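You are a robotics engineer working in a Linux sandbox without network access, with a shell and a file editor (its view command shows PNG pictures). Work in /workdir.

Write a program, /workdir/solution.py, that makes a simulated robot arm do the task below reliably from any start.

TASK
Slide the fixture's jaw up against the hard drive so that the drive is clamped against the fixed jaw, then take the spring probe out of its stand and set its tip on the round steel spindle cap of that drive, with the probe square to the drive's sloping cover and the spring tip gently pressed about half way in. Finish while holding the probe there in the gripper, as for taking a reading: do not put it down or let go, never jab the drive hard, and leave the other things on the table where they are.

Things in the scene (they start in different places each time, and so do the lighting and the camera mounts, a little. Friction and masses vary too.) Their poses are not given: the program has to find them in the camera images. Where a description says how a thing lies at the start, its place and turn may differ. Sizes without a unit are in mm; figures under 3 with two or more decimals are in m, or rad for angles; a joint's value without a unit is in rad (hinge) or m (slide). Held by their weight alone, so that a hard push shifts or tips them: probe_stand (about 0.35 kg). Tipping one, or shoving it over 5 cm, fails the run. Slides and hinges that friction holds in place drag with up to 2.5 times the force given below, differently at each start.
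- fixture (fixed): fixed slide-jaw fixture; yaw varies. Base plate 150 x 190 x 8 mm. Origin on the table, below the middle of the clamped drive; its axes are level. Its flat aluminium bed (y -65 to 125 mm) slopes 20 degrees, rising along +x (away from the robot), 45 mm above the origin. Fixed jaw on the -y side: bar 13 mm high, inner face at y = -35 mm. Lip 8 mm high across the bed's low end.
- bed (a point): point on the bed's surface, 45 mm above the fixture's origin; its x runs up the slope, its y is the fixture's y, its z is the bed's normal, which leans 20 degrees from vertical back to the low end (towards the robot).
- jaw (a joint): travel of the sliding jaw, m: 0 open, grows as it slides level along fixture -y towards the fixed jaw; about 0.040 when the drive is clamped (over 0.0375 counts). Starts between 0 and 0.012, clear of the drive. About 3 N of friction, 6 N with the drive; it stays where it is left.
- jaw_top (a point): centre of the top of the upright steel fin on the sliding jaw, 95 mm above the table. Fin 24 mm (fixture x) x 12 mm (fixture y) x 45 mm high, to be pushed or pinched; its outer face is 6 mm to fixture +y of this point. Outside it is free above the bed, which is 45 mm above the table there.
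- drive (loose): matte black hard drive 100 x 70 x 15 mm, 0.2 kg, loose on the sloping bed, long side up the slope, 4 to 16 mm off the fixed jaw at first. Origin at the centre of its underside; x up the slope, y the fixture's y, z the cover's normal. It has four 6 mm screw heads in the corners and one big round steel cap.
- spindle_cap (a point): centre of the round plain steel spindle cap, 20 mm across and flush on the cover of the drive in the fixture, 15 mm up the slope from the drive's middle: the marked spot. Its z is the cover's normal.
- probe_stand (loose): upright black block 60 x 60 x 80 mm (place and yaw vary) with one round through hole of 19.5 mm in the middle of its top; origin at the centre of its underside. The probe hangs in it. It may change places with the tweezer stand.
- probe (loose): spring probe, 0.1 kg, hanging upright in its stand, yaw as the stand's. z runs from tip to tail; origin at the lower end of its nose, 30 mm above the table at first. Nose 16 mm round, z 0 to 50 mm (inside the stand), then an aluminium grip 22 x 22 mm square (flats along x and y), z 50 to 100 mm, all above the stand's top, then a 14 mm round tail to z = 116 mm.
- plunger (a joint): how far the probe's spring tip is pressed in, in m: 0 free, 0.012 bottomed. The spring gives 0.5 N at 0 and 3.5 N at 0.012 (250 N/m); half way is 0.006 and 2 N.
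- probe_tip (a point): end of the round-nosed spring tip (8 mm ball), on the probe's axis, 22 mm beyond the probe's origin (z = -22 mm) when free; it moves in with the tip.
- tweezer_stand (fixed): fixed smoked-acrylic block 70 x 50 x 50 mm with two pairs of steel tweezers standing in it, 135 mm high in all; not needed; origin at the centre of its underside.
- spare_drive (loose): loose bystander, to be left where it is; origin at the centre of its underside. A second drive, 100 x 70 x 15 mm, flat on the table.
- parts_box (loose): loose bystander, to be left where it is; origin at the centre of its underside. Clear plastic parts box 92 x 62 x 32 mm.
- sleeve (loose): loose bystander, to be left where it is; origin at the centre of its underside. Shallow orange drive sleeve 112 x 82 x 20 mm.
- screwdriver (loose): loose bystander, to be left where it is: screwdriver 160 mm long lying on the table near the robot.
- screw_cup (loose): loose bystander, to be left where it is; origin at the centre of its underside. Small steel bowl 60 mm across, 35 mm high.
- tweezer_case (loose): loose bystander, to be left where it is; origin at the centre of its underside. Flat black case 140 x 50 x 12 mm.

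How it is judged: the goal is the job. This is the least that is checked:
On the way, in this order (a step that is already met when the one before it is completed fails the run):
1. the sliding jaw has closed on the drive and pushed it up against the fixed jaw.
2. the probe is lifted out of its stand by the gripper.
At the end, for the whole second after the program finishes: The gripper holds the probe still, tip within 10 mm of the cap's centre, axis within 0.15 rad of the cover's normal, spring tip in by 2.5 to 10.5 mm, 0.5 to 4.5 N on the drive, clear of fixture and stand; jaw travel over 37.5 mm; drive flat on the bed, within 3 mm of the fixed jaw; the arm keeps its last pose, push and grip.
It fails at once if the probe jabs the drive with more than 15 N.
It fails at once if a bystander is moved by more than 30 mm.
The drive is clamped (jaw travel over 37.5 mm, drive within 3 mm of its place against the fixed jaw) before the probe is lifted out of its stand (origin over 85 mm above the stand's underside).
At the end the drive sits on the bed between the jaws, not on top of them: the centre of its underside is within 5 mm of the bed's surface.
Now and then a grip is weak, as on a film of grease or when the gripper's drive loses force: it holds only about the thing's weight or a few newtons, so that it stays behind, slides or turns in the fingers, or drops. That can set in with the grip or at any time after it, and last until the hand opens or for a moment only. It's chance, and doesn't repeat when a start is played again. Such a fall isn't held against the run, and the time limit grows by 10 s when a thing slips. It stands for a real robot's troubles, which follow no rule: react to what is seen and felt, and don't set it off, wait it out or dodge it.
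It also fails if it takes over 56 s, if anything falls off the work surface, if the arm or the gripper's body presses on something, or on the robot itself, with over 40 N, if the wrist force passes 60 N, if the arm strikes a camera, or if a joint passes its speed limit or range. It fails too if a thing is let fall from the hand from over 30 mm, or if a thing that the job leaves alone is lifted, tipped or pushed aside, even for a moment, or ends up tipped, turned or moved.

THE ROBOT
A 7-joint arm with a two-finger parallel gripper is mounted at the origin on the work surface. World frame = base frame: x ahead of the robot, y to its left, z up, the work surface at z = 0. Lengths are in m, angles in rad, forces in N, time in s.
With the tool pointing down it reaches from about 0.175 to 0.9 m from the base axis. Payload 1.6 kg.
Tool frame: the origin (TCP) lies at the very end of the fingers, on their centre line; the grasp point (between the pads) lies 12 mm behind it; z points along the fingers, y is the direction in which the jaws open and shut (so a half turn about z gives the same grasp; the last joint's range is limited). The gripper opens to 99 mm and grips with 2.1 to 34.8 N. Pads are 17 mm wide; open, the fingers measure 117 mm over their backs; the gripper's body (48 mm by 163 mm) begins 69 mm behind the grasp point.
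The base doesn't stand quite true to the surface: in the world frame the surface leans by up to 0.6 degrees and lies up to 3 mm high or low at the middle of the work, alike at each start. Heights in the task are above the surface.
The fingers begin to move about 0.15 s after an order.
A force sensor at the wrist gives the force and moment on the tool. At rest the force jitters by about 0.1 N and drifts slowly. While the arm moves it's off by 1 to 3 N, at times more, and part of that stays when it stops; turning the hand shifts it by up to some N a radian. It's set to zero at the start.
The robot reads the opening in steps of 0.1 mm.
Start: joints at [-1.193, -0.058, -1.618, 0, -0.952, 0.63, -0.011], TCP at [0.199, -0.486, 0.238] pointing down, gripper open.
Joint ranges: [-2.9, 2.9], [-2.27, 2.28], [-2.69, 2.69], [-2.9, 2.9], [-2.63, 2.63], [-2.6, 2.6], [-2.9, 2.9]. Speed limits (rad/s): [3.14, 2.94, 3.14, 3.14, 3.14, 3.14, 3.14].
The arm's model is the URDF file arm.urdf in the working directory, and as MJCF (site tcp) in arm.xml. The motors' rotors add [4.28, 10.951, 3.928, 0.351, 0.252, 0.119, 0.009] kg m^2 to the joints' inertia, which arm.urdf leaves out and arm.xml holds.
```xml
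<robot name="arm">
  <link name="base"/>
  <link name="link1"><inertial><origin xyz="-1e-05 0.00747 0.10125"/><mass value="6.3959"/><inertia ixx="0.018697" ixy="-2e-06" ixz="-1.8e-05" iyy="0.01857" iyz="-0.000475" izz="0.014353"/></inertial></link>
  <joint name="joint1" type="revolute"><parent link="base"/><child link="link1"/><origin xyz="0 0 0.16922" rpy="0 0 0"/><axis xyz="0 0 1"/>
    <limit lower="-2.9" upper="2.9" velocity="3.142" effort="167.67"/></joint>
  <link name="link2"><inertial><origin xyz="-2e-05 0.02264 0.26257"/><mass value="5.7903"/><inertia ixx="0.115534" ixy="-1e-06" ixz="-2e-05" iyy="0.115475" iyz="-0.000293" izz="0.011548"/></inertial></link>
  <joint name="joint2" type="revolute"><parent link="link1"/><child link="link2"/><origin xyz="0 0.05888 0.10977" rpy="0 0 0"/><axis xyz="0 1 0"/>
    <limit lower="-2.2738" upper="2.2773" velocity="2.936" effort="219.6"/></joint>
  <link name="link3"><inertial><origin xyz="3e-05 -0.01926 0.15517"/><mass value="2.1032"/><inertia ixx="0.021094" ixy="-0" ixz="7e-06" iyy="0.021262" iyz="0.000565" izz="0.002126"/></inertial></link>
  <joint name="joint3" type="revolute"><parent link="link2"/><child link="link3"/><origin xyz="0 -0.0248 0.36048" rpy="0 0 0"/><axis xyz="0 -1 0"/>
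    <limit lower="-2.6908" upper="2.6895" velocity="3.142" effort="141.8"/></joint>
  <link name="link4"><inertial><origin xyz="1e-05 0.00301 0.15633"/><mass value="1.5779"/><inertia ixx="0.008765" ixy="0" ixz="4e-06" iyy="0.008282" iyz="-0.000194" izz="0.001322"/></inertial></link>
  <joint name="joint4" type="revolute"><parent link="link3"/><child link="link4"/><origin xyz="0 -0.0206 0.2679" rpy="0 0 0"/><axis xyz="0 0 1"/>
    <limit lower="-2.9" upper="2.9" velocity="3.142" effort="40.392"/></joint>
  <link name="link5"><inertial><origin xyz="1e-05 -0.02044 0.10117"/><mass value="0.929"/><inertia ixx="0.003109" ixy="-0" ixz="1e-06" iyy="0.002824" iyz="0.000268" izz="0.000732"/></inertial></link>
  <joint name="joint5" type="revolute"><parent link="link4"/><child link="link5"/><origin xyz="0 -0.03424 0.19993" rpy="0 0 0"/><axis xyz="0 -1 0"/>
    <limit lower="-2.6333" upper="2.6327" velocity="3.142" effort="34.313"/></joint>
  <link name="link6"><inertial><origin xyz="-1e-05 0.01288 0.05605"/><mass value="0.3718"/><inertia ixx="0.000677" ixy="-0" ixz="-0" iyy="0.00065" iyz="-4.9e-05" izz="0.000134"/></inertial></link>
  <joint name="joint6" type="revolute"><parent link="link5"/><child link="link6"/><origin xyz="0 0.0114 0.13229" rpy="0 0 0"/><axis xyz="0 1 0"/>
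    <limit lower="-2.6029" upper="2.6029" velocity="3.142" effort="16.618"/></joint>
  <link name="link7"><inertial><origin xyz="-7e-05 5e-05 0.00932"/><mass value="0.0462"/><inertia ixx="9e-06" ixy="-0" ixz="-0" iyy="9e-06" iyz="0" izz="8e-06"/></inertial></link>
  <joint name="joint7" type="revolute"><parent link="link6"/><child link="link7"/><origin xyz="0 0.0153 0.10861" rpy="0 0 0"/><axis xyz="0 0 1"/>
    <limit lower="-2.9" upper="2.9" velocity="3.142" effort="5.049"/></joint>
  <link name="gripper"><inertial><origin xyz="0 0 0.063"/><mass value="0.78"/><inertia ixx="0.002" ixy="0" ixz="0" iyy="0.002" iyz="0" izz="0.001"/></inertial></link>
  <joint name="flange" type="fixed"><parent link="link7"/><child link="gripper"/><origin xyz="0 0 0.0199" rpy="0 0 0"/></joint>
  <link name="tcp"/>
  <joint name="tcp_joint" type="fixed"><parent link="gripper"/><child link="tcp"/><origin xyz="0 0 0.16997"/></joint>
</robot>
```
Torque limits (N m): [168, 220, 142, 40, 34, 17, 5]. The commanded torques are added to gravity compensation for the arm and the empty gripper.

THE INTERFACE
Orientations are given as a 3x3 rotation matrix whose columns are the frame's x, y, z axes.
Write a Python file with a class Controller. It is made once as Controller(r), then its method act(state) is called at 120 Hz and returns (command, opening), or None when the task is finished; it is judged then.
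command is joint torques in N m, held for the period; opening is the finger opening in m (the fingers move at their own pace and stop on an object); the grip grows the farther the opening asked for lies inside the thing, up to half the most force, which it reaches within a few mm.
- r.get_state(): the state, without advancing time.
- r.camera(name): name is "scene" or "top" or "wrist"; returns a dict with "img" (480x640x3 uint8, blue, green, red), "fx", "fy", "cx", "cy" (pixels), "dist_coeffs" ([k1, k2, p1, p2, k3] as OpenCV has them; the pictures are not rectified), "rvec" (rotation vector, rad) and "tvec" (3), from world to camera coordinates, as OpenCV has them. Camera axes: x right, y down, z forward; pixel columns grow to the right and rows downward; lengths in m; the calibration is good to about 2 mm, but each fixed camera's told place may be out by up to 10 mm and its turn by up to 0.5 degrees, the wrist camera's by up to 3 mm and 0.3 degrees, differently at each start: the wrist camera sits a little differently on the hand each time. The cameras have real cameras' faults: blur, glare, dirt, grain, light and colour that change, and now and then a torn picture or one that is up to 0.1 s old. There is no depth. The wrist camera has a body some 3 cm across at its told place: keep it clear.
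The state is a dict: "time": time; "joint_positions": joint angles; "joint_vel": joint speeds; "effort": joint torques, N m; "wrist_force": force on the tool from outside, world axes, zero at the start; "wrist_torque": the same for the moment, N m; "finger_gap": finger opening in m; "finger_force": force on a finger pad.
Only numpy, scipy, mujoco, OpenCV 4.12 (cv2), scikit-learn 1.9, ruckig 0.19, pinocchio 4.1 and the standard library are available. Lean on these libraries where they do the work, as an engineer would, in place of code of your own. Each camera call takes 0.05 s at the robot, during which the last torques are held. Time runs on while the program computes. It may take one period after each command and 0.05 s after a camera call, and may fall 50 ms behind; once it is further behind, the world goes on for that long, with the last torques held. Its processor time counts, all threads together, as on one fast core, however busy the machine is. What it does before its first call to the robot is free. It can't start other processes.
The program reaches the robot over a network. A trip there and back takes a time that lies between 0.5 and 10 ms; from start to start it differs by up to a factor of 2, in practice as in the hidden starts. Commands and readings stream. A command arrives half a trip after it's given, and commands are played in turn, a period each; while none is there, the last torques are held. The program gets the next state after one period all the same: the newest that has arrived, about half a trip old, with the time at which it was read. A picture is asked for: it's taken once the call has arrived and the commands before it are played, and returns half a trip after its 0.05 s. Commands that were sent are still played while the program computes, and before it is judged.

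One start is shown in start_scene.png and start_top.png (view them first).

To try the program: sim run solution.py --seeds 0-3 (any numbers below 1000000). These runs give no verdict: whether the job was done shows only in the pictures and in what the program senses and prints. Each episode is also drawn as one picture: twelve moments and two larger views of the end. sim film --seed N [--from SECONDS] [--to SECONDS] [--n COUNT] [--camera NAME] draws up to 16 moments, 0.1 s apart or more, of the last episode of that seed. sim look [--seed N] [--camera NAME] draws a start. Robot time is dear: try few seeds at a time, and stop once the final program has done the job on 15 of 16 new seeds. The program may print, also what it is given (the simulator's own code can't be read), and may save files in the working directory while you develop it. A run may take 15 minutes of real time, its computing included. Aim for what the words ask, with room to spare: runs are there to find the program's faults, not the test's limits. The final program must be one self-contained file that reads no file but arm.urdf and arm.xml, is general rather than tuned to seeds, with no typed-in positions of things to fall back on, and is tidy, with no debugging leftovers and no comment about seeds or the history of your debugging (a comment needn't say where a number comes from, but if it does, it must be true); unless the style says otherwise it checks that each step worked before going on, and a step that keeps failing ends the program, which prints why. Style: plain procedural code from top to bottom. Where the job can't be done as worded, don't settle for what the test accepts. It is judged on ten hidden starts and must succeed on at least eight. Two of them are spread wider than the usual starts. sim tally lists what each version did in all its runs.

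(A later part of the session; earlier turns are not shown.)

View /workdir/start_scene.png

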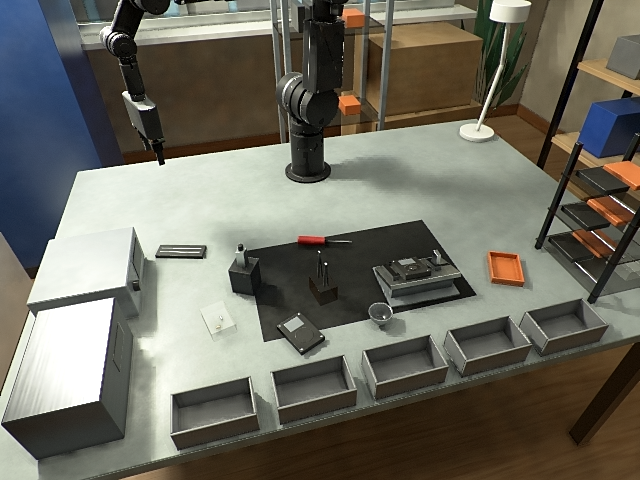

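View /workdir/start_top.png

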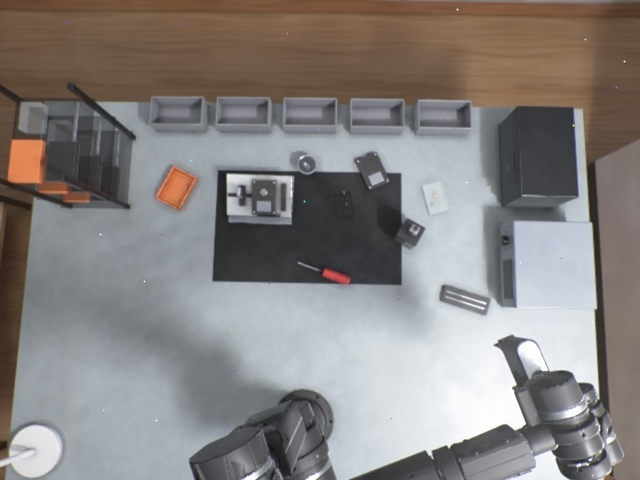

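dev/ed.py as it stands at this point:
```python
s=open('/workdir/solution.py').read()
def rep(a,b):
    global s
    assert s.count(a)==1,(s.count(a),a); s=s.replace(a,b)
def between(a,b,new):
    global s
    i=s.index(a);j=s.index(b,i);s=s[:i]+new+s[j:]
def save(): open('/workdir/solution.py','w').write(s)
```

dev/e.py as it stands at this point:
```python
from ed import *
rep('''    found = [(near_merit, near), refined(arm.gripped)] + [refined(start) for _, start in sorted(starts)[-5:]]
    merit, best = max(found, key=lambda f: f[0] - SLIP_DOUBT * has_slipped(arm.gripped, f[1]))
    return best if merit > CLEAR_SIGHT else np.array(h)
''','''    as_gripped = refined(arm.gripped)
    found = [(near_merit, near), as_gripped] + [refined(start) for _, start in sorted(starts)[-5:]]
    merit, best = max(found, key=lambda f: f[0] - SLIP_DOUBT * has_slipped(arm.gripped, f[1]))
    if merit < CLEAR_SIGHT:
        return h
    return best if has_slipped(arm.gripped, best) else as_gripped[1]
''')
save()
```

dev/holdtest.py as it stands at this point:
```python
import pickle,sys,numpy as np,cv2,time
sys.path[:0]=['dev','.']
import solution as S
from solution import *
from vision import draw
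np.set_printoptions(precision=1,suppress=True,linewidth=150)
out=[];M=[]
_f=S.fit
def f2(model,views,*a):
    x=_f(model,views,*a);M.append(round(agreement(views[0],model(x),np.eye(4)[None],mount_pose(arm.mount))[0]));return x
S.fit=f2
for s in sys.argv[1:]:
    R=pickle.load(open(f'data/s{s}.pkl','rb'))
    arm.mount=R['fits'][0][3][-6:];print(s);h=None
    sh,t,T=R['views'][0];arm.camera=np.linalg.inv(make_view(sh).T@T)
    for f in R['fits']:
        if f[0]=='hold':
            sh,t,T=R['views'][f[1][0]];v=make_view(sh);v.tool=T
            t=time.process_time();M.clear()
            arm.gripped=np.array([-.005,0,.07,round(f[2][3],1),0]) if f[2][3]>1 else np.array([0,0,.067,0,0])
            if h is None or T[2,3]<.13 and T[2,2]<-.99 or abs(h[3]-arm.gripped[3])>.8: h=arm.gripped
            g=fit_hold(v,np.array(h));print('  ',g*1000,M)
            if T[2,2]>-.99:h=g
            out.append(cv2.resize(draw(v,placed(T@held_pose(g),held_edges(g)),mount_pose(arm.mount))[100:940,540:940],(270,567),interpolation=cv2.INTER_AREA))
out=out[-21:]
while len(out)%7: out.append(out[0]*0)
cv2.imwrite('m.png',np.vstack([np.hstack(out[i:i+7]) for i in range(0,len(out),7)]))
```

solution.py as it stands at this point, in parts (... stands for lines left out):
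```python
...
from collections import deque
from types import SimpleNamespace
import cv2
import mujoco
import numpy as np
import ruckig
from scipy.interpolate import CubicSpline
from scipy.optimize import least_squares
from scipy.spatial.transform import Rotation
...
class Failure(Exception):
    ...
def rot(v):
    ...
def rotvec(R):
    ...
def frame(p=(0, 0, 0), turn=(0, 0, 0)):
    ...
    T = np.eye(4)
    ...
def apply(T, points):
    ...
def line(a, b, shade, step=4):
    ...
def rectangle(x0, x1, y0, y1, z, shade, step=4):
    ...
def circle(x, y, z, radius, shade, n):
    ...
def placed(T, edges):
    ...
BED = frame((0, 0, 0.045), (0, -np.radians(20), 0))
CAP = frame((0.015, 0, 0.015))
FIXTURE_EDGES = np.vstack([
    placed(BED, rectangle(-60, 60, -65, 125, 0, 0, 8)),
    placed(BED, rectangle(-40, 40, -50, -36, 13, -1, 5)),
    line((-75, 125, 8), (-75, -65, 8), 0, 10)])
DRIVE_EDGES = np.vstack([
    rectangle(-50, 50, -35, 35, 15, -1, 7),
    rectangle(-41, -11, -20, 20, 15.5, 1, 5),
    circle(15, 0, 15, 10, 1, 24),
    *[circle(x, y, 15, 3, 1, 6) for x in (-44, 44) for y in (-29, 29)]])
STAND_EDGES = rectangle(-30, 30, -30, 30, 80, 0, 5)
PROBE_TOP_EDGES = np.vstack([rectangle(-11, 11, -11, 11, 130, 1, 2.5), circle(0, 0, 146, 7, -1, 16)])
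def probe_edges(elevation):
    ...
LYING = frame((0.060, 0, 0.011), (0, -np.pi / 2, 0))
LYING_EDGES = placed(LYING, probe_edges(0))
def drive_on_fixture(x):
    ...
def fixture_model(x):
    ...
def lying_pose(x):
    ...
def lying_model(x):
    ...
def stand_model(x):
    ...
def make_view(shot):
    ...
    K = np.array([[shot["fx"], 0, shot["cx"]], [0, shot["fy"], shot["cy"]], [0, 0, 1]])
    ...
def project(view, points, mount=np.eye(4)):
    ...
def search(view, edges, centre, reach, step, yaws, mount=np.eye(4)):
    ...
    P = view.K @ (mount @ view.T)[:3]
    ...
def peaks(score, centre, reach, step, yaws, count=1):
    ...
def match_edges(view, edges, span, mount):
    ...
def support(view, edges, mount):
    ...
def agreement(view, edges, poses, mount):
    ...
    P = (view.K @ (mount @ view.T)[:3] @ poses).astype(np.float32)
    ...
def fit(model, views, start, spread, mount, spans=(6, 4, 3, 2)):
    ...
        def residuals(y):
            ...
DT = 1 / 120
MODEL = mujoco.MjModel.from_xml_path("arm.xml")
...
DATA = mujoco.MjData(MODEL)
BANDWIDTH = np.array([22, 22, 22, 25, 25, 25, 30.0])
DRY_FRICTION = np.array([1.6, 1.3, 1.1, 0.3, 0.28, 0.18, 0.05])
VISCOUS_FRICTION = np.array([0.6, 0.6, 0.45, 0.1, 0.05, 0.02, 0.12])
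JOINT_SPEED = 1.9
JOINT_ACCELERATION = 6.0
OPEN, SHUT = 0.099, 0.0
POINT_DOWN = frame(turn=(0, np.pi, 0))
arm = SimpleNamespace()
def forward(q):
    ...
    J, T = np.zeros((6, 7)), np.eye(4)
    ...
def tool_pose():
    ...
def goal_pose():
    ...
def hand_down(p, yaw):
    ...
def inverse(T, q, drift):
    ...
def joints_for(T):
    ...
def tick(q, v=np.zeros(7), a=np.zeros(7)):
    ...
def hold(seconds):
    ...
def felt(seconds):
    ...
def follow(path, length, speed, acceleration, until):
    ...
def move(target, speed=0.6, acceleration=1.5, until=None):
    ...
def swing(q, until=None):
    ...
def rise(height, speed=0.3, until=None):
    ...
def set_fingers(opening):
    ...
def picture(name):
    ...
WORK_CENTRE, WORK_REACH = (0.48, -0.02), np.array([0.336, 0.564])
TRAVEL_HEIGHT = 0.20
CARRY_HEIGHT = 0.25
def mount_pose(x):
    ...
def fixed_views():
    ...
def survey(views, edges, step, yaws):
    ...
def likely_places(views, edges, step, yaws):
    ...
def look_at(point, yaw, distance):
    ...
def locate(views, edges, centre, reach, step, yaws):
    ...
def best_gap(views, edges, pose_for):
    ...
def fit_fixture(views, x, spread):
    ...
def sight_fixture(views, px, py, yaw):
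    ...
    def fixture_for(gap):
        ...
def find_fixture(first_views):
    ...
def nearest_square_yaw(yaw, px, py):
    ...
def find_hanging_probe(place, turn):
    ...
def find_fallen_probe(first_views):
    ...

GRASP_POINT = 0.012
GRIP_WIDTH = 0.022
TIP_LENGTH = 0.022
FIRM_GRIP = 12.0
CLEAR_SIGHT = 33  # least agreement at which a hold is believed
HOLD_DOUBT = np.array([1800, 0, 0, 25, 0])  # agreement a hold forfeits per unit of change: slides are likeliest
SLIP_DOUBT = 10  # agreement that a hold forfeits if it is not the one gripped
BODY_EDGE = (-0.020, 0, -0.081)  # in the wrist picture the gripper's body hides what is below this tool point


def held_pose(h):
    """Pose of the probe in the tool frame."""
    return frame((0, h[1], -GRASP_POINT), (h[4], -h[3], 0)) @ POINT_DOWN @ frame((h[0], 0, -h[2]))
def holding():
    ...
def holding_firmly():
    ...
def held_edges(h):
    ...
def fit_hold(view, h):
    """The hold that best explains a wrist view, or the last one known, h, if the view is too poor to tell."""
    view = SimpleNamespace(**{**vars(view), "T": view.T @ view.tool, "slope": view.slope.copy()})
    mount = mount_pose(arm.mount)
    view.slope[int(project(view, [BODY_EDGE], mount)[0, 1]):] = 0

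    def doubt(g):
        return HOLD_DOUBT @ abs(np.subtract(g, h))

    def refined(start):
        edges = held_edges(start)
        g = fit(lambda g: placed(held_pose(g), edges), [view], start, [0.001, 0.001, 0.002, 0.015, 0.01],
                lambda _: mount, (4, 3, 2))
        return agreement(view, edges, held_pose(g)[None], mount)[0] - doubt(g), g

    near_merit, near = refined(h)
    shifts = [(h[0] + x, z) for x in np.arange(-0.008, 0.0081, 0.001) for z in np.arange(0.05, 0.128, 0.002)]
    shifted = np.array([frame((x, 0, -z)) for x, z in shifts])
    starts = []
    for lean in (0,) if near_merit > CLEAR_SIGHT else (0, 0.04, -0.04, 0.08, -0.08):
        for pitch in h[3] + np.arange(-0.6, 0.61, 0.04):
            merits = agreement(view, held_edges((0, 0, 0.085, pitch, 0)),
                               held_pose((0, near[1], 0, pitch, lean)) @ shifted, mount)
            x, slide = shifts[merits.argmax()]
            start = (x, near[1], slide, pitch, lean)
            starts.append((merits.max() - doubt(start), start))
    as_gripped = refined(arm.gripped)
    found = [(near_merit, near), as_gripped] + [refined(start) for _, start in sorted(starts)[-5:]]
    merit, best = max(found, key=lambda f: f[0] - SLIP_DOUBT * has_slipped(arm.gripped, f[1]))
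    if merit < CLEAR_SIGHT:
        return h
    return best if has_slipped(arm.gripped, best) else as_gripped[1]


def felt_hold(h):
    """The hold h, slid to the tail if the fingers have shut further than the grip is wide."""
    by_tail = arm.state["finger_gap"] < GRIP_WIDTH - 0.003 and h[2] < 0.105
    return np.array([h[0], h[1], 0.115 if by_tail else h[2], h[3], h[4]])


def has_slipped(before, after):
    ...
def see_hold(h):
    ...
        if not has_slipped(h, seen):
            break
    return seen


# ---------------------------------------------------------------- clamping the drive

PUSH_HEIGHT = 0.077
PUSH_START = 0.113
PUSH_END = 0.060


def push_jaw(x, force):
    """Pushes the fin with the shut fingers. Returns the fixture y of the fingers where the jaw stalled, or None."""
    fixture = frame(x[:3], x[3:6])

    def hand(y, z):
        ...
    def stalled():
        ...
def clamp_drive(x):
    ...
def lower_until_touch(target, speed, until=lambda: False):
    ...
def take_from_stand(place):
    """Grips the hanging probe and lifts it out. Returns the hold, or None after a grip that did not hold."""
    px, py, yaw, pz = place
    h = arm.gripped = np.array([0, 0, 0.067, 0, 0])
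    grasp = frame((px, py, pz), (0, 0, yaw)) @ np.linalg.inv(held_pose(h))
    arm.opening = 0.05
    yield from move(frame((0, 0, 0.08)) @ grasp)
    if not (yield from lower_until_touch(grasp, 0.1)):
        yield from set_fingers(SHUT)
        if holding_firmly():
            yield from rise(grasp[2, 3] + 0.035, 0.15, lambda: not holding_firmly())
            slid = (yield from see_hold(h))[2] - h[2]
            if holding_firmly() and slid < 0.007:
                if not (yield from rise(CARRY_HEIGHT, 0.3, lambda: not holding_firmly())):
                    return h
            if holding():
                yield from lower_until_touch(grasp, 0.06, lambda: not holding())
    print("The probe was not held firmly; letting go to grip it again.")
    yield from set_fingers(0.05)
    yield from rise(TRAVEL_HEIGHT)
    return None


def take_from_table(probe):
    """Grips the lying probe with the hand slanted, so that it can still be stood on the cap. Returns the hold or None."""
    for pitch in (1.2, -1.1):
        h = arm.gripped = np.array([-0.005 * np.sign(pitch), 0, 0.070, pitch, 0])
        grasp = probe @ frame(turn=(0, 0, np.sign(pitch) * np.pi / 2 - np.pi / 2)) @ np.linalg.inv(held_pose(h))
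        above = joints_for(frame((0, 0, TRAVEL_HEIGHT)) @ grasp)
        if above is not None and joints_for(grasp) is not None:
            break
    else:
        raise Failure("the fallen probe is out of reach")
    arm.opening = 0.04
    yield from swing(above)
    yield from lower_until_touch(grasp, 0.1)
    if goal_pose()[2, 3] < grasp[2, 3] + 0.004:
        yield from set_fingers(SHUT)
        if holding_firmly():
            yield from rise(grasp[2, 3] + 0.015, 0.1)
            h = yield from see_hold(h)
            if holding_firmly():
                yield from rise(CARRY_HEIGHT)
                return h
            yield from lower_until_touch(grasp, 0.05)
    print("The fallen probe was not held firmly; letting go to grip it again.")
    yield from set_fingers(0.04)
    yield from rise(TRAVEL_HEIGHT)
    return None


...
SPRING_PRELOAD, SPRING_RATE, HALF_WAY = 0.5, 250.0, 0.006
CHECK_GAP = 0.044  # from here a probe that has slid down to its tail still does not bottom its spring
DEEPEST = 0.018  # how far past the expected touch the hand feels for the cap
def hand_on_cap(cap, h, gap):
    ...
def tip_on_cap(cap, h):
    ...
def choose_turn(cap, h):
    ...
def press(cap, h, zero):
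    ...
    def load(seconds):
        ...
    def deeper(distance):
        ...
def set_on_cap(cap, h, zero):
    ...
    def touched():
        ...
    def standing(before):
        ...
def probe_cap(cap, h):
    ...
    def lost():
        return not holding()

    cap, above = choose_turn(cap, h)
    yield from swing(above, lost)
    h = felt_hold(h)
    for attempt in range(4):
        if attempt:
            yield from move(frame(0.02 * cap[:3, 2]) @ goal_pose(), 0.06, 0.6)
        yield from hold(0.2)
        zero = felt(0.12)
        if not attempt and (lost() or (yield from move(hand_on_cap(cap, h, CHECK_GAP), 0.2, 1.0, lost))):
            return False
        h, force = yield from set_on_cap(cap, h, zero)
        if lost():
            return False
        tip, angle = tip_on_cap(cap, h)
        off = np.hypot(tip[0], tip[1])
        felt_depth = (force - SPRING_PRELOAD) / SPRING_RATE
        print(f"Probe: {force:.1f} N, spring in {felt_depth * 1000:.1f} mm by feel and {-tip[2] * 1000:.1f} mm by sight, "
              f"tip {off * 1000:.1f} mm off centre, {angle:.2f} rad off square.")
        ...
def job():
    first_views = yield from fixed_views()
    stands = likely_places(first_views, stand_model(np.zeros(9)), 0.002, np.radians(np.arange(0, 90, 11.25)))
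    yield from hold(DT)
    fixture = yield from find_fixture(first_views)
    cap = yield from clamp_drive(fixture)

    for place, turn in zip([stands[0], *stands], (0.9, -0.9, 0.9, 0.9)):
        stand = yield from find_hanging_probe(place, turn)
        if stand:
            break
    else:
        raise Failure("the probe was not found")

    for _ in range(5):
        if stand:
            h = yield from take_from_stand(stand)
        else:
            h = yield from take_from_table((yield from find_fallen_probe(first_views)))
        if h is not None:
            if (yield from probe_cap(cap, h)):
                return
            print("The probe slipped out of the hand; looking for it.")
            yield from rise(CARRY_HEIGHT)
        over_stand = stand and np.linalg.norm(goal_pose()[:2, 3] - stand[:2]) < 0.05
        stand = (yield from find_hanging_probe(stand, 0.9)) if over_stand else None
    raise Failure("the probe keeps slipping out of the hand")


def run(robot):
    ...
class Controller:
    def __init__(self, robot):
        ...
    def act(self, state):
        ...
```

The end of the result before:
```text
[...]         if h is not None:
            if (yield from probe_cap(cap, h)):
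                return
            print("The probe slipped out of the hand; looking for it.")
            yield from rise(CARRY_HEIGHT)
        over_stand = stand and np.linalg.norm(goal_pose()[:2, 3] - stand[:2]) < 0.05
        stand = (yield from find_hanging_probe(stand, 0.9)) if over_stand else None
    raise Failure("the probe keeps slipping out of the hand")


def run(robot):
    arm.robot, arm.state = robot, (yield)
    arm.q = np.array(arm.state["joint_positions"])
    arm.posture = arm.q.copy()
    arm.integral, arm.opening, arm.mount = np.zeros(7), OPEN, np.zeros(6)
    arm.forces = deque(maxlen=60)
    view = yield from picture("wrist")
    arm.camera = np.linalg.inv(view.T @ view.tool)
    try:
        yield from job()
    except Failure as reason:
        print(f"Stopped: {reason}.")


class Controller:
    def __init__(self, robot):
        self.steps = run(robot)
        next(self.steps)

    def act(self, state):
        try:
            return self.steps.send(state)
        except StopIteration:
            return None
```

```bash
cd /workdir; cat > dev/e.py <<'E'
from ed import *
between('    as_gripped = refined(arm.gripped)','def felt_hold','''    merit, best = max([(near_merit, near)] + [refined(start) for _, start in sorted(starts)[-5:]], key=lambda f: f[0])
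    gripped_merit, gripped = refined(arm.gripped)
    if max(merit, gripped_merit) < CLEAR_SIGHT:
        return h
    return best if merit > gripped_merit + SLIP_EVIDENCE else gripped


''')
rep("SLIP_DOUBT = 10  # agreement that a hold forfeits if it is not the one gripped","SLIP_EVIDENCE = 15  # agreement by which another hold must beat the one gripped")
rep('''                yield from lower_until_touch(grasp, 0.06, lambda: not holding())
''','''                yield from lower_until_touch(grasp, 0.07, lambda: not holding())
                h = yield from see_hold(h)
                if holding() and (tool_pose() @ held_pose(h))[2, 3] > pz + 0.02:
                    print("The probe would not go back into its stand; carrying on with it.")
                    yield from rise(CARRY_HEIGHT)
                    return h
''')
rep('''"""Grips the hanging probe and lifts it out. Returns the hold, or None after a grip that did not hold."""''','''"""Grips the hanging probe and lifts it out. Returns the hold, or None if the grip was weak and it is put back."""''')
rep('''"""Grips the lying probe with the hand slanted, so that it can still be stood on the cap. Returns the hold or None."""''','''"""Grips the lying probe with the hand slanted, so that it can be stood on the cap. Returns the hold or None."""''')
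rep('''        print(f"Probe: {force:.1f} N, spring in {felt_depth * 1000:.1f} mm by feel and {-tip[2] * 1000:.1f} mm by sight, "
              f"tip {off''','''        print(f"Probe: {force:.1f} N, spring in {felt_depth * 1000:.1f} mm by feel and {-tip[2] * 1000:.1f} mm "
              f"by sight, tip {off''')
rep('''PUSH_HEIGHT = 0.077
PUSH_START = 0.113
PUSH_END = 0.060
''','''PUSH_HEIGHT = 0.077
PUSH_START = 0.113  # fixture y at which the shut fingers clear the fin of a fully open jaw
PUSH_END = 0.060  # fixture y of the shut fingers against the fin of a clamped jaw
''')
rep('''        if h is not None:
            if (yield from probe_cap(cap, h)):
                return
''','''        if h is not None:
            if (yield from probe_cap(cap, h)):
                print("Done: the drive is clamped and the probe is held on its cap.")
                return
''')
save()
E
python3 dev/e.py; python3 dev/holdtest.py 7 8 13 14 16 | cut -c1-45; awk 'length>120' solution.py
cat > dev/ends.py <<'E'
import sys,re,cv2,numpy as np
fs=re.findall(r'seed (\d+) drawn, picture: (\S+)',open(sys.argv[1]).read());out=[]
for s,f in fs:
    im=cv2.imread(f)[675:];a=cv2.resize(im[20:420,170:470],None,fx=1,fy=1);b=cv2.resize(im[60:340,750:1100],(500,400))
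    t=np.hstack([a,b]);cv2.putText(t,s,(5,25),0,.8,(0,255,255),2);out.append(t)
if len(out)%2: out.append(out[0]*0)
cv2.imwrite('m.png',np.vstack([np.hstack(out[i:i+2]) for i in range(0,len(out),2)]))
E
sim run solution.py --seeds 1000-1007 | tee dev/f1.txt | grep -v -e printed -e drawn; python3 dev/ends.py dev/f1.txt
```

View /workdir/m.png

```text
7
   [ -0.7   0.2  67.4 -13.9  -1. ] [54, 41, 4
   [ 0.1  0.3 71.9  2.6 -7.2] [32, 45, 49, 57
   [  0.1   0.1  72.    4.2 -11.6] [57, 37, 4
   [  0.3  -0.1  71.7   3.9 -13.9] [60, 41, 3
   [  0.4  -0.1  71.6   4.2 -14.2] [62, 54, 4
8
   [-0.6  0.3 67.  -3.6  2.6] [38, 38, 33, 51
   [-0.5  0.3 67.  -2.4  2.5] [37, 42, 34, 49
   [-0.6  0.3 67.  -5.1  2.2] [38, 36, 34, 51
   [-0.5  0.3 67.  -4.4  2.2] [39, 33, 42, 50
   [ 1.5  0.3 72.  -9.8 -8.4] [23, 46, 55, 52
   [  1.3   0.3  72.2 -13.4  -7.7] [62, 39, 5
   [  1.2   0.4  72.5 -13.4 -10.5] [64, 40, 4
   [  1.2   0.3  72.4 -13.8  -5.6] [66, 39, 4
13
   [-0.8 -0.1 66.8 -8.4  1. ] [36, 50, 39, 45
   [-0.8 -0.1 66.8 -8.   1.1] [37, 40, 44, 40
   [-0.8 -0.1 66.8 -8.   1.7] [38, 39, 50, 47
   [-0.8 -0.1 66.8 -8.3  1.1] [38, 38, 47, 47
   [-0.8 -0.1 67.  -6.5  4.3] [61, 31, 40, 45
   [-0.8 -0.  67.1 -7.6  2.9] [61, 37, 44, 52
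   [-0.9 -0.  67.  -9.5  2.5] [66, 37, 56, 55
14
   [-0.3 -0.2 66.9 -2.   1.4] [35, 30, 39, 41
   [-0.6 -0.3 66.3 -4.4  2. ] [33, 31, 35, 36
   [-0.7 -0.3 66.3 -5.3 -0.5] [45, 44, 34, 41
   [-0.6 -0.2 66.3 -5.8 -2.9] [42, 39, 35, 40
16
   [ -0.7   0.1  67.2 -12.8   0. ] [51, 46, 5
   [-0.9  0.1 67.  -2.8  0.2] [48, 40, 42, 49
   [-1.   0.1 66.8 -8.3  1.6] [62, 40, 46, 57
   [ -0.9   0.1  67.  -11.    1.9] [60, 42, 4
seed 1000: ran (24.57 s, 0.7 s of it while the program computed)
  peaks (forces smoothed over 0.04 s; joint_speed as a share of its limit): {'wrist_N': 21.39, 'joint_speed': 0.61}
    Probe: 2.1 N, spring in 6.5 mm by feel and 5.8 mm by sight, tip 0.2 mm off centre, 0.00 rad off square.
    Done: the drive is clamped and the probe is held on its cap.
seed 1001: ran (30.72 s, 0.72 s of it while the program computed)
  peaks (forces smoothed over 0.04 s; joint_speed as a share of its limit): {'wrist_N': 21.36, 'joint_speed': 0.61}
    Probe: 2.1 N, spring in 6.3 mm by feel and 7.5 mm by sight, tip 0.6 mm off centre, 0.00 rad off square.
    Done: the drive is clamped and the probe is held on its cap.
seed 1002: ran (23.57 s, 0.7 s of it while the program computed)
  peaks (forces smoothed over 0.04 s; joint_speed as a share of its limit): {'wrist_N': 21.64, 'joint_speed': 0.61}
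    Probe: 1.9 N, spring in 5.6 mm by feel and 5.3 mm by sight, tip 0.1 mm off centre, 0.00 rad off square.
    Done: the drive is clamped and the probe is held on its cap.
seed 1003: ran (24.07 s, 0.72 s of it while the program computed)
  peaks (forces smoothed over 0.04 s; joint_speed as a share of its limit): {'wrist_N': 20.93, 'joint_speed': 0.61}
    Probe: 1.9 N, spring in 5.8 mm by feel and 4.8 mm by sight, tip 0.3 mm off centre, 0.00 rad off square.
    Done: the drive is clamped and the probe is held on its cap.
seed 1004: ran (23.33 s, 0.77 s of it while the program computed)
  peaks (forces smoothed over 0.04 s; joint_speed as a share of its limit): {'wrist_N': 20.85, 'joint_speed': 0.61}
    Probe: 2.1 N, spring in 6.2 mm by feel and 7.8 mm by sight, tip 0.3 mm off centre, 0.00 rad off square.
    Done: the drive is clamped and the probe is held on its cap.
seed 1005: ran (23.88 s, 0.73 s of it while the program computed)
  peaks (forces smoothed over 0.04 s; joint_speed as a share of its limit): {'wrist_N': 20.79, 'joint_speed': 0.61}
    Probe: 1.9 N, spring in 5.8 mm by feel and 6.7 mm by sight, tip 0.7 mm off centre, 0.01 rad off square.
    Done: the drive is clamped and the probe is held on its cap.
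seed 1006: ran (23.42 s, 0.8 s of it while the program computed)
  peaks (forces smoothed over 0.04 s; joint_speed as a share of its limit): {'wrist_N': 21.57, 'joint_speed': 0.61}
    Probe: 2.1 N, spring in 6.4 mm by feel and 6.1 mm by sight, tip 0.5 mm off centre, 0.00 rad off square.
    Done: the drive is clamped and the probe is held on its cap.
seed 1007: ran (23.82 s, 0.7 s of it while the program computed)
  peaks (forces smoothed over 0.04 s; joint_speed as a share of its limit): {'wrist_N': 21.63, 'joint_speed': 0.61}
    Probe: 2.1 N, spring in 6.2 mm by feel and 6.9 mm by sight, tip 0.2 mm off centre, 0.00 rad off square.
    Done: the drive is clamped and the probe is held on its cap.
8 run
```

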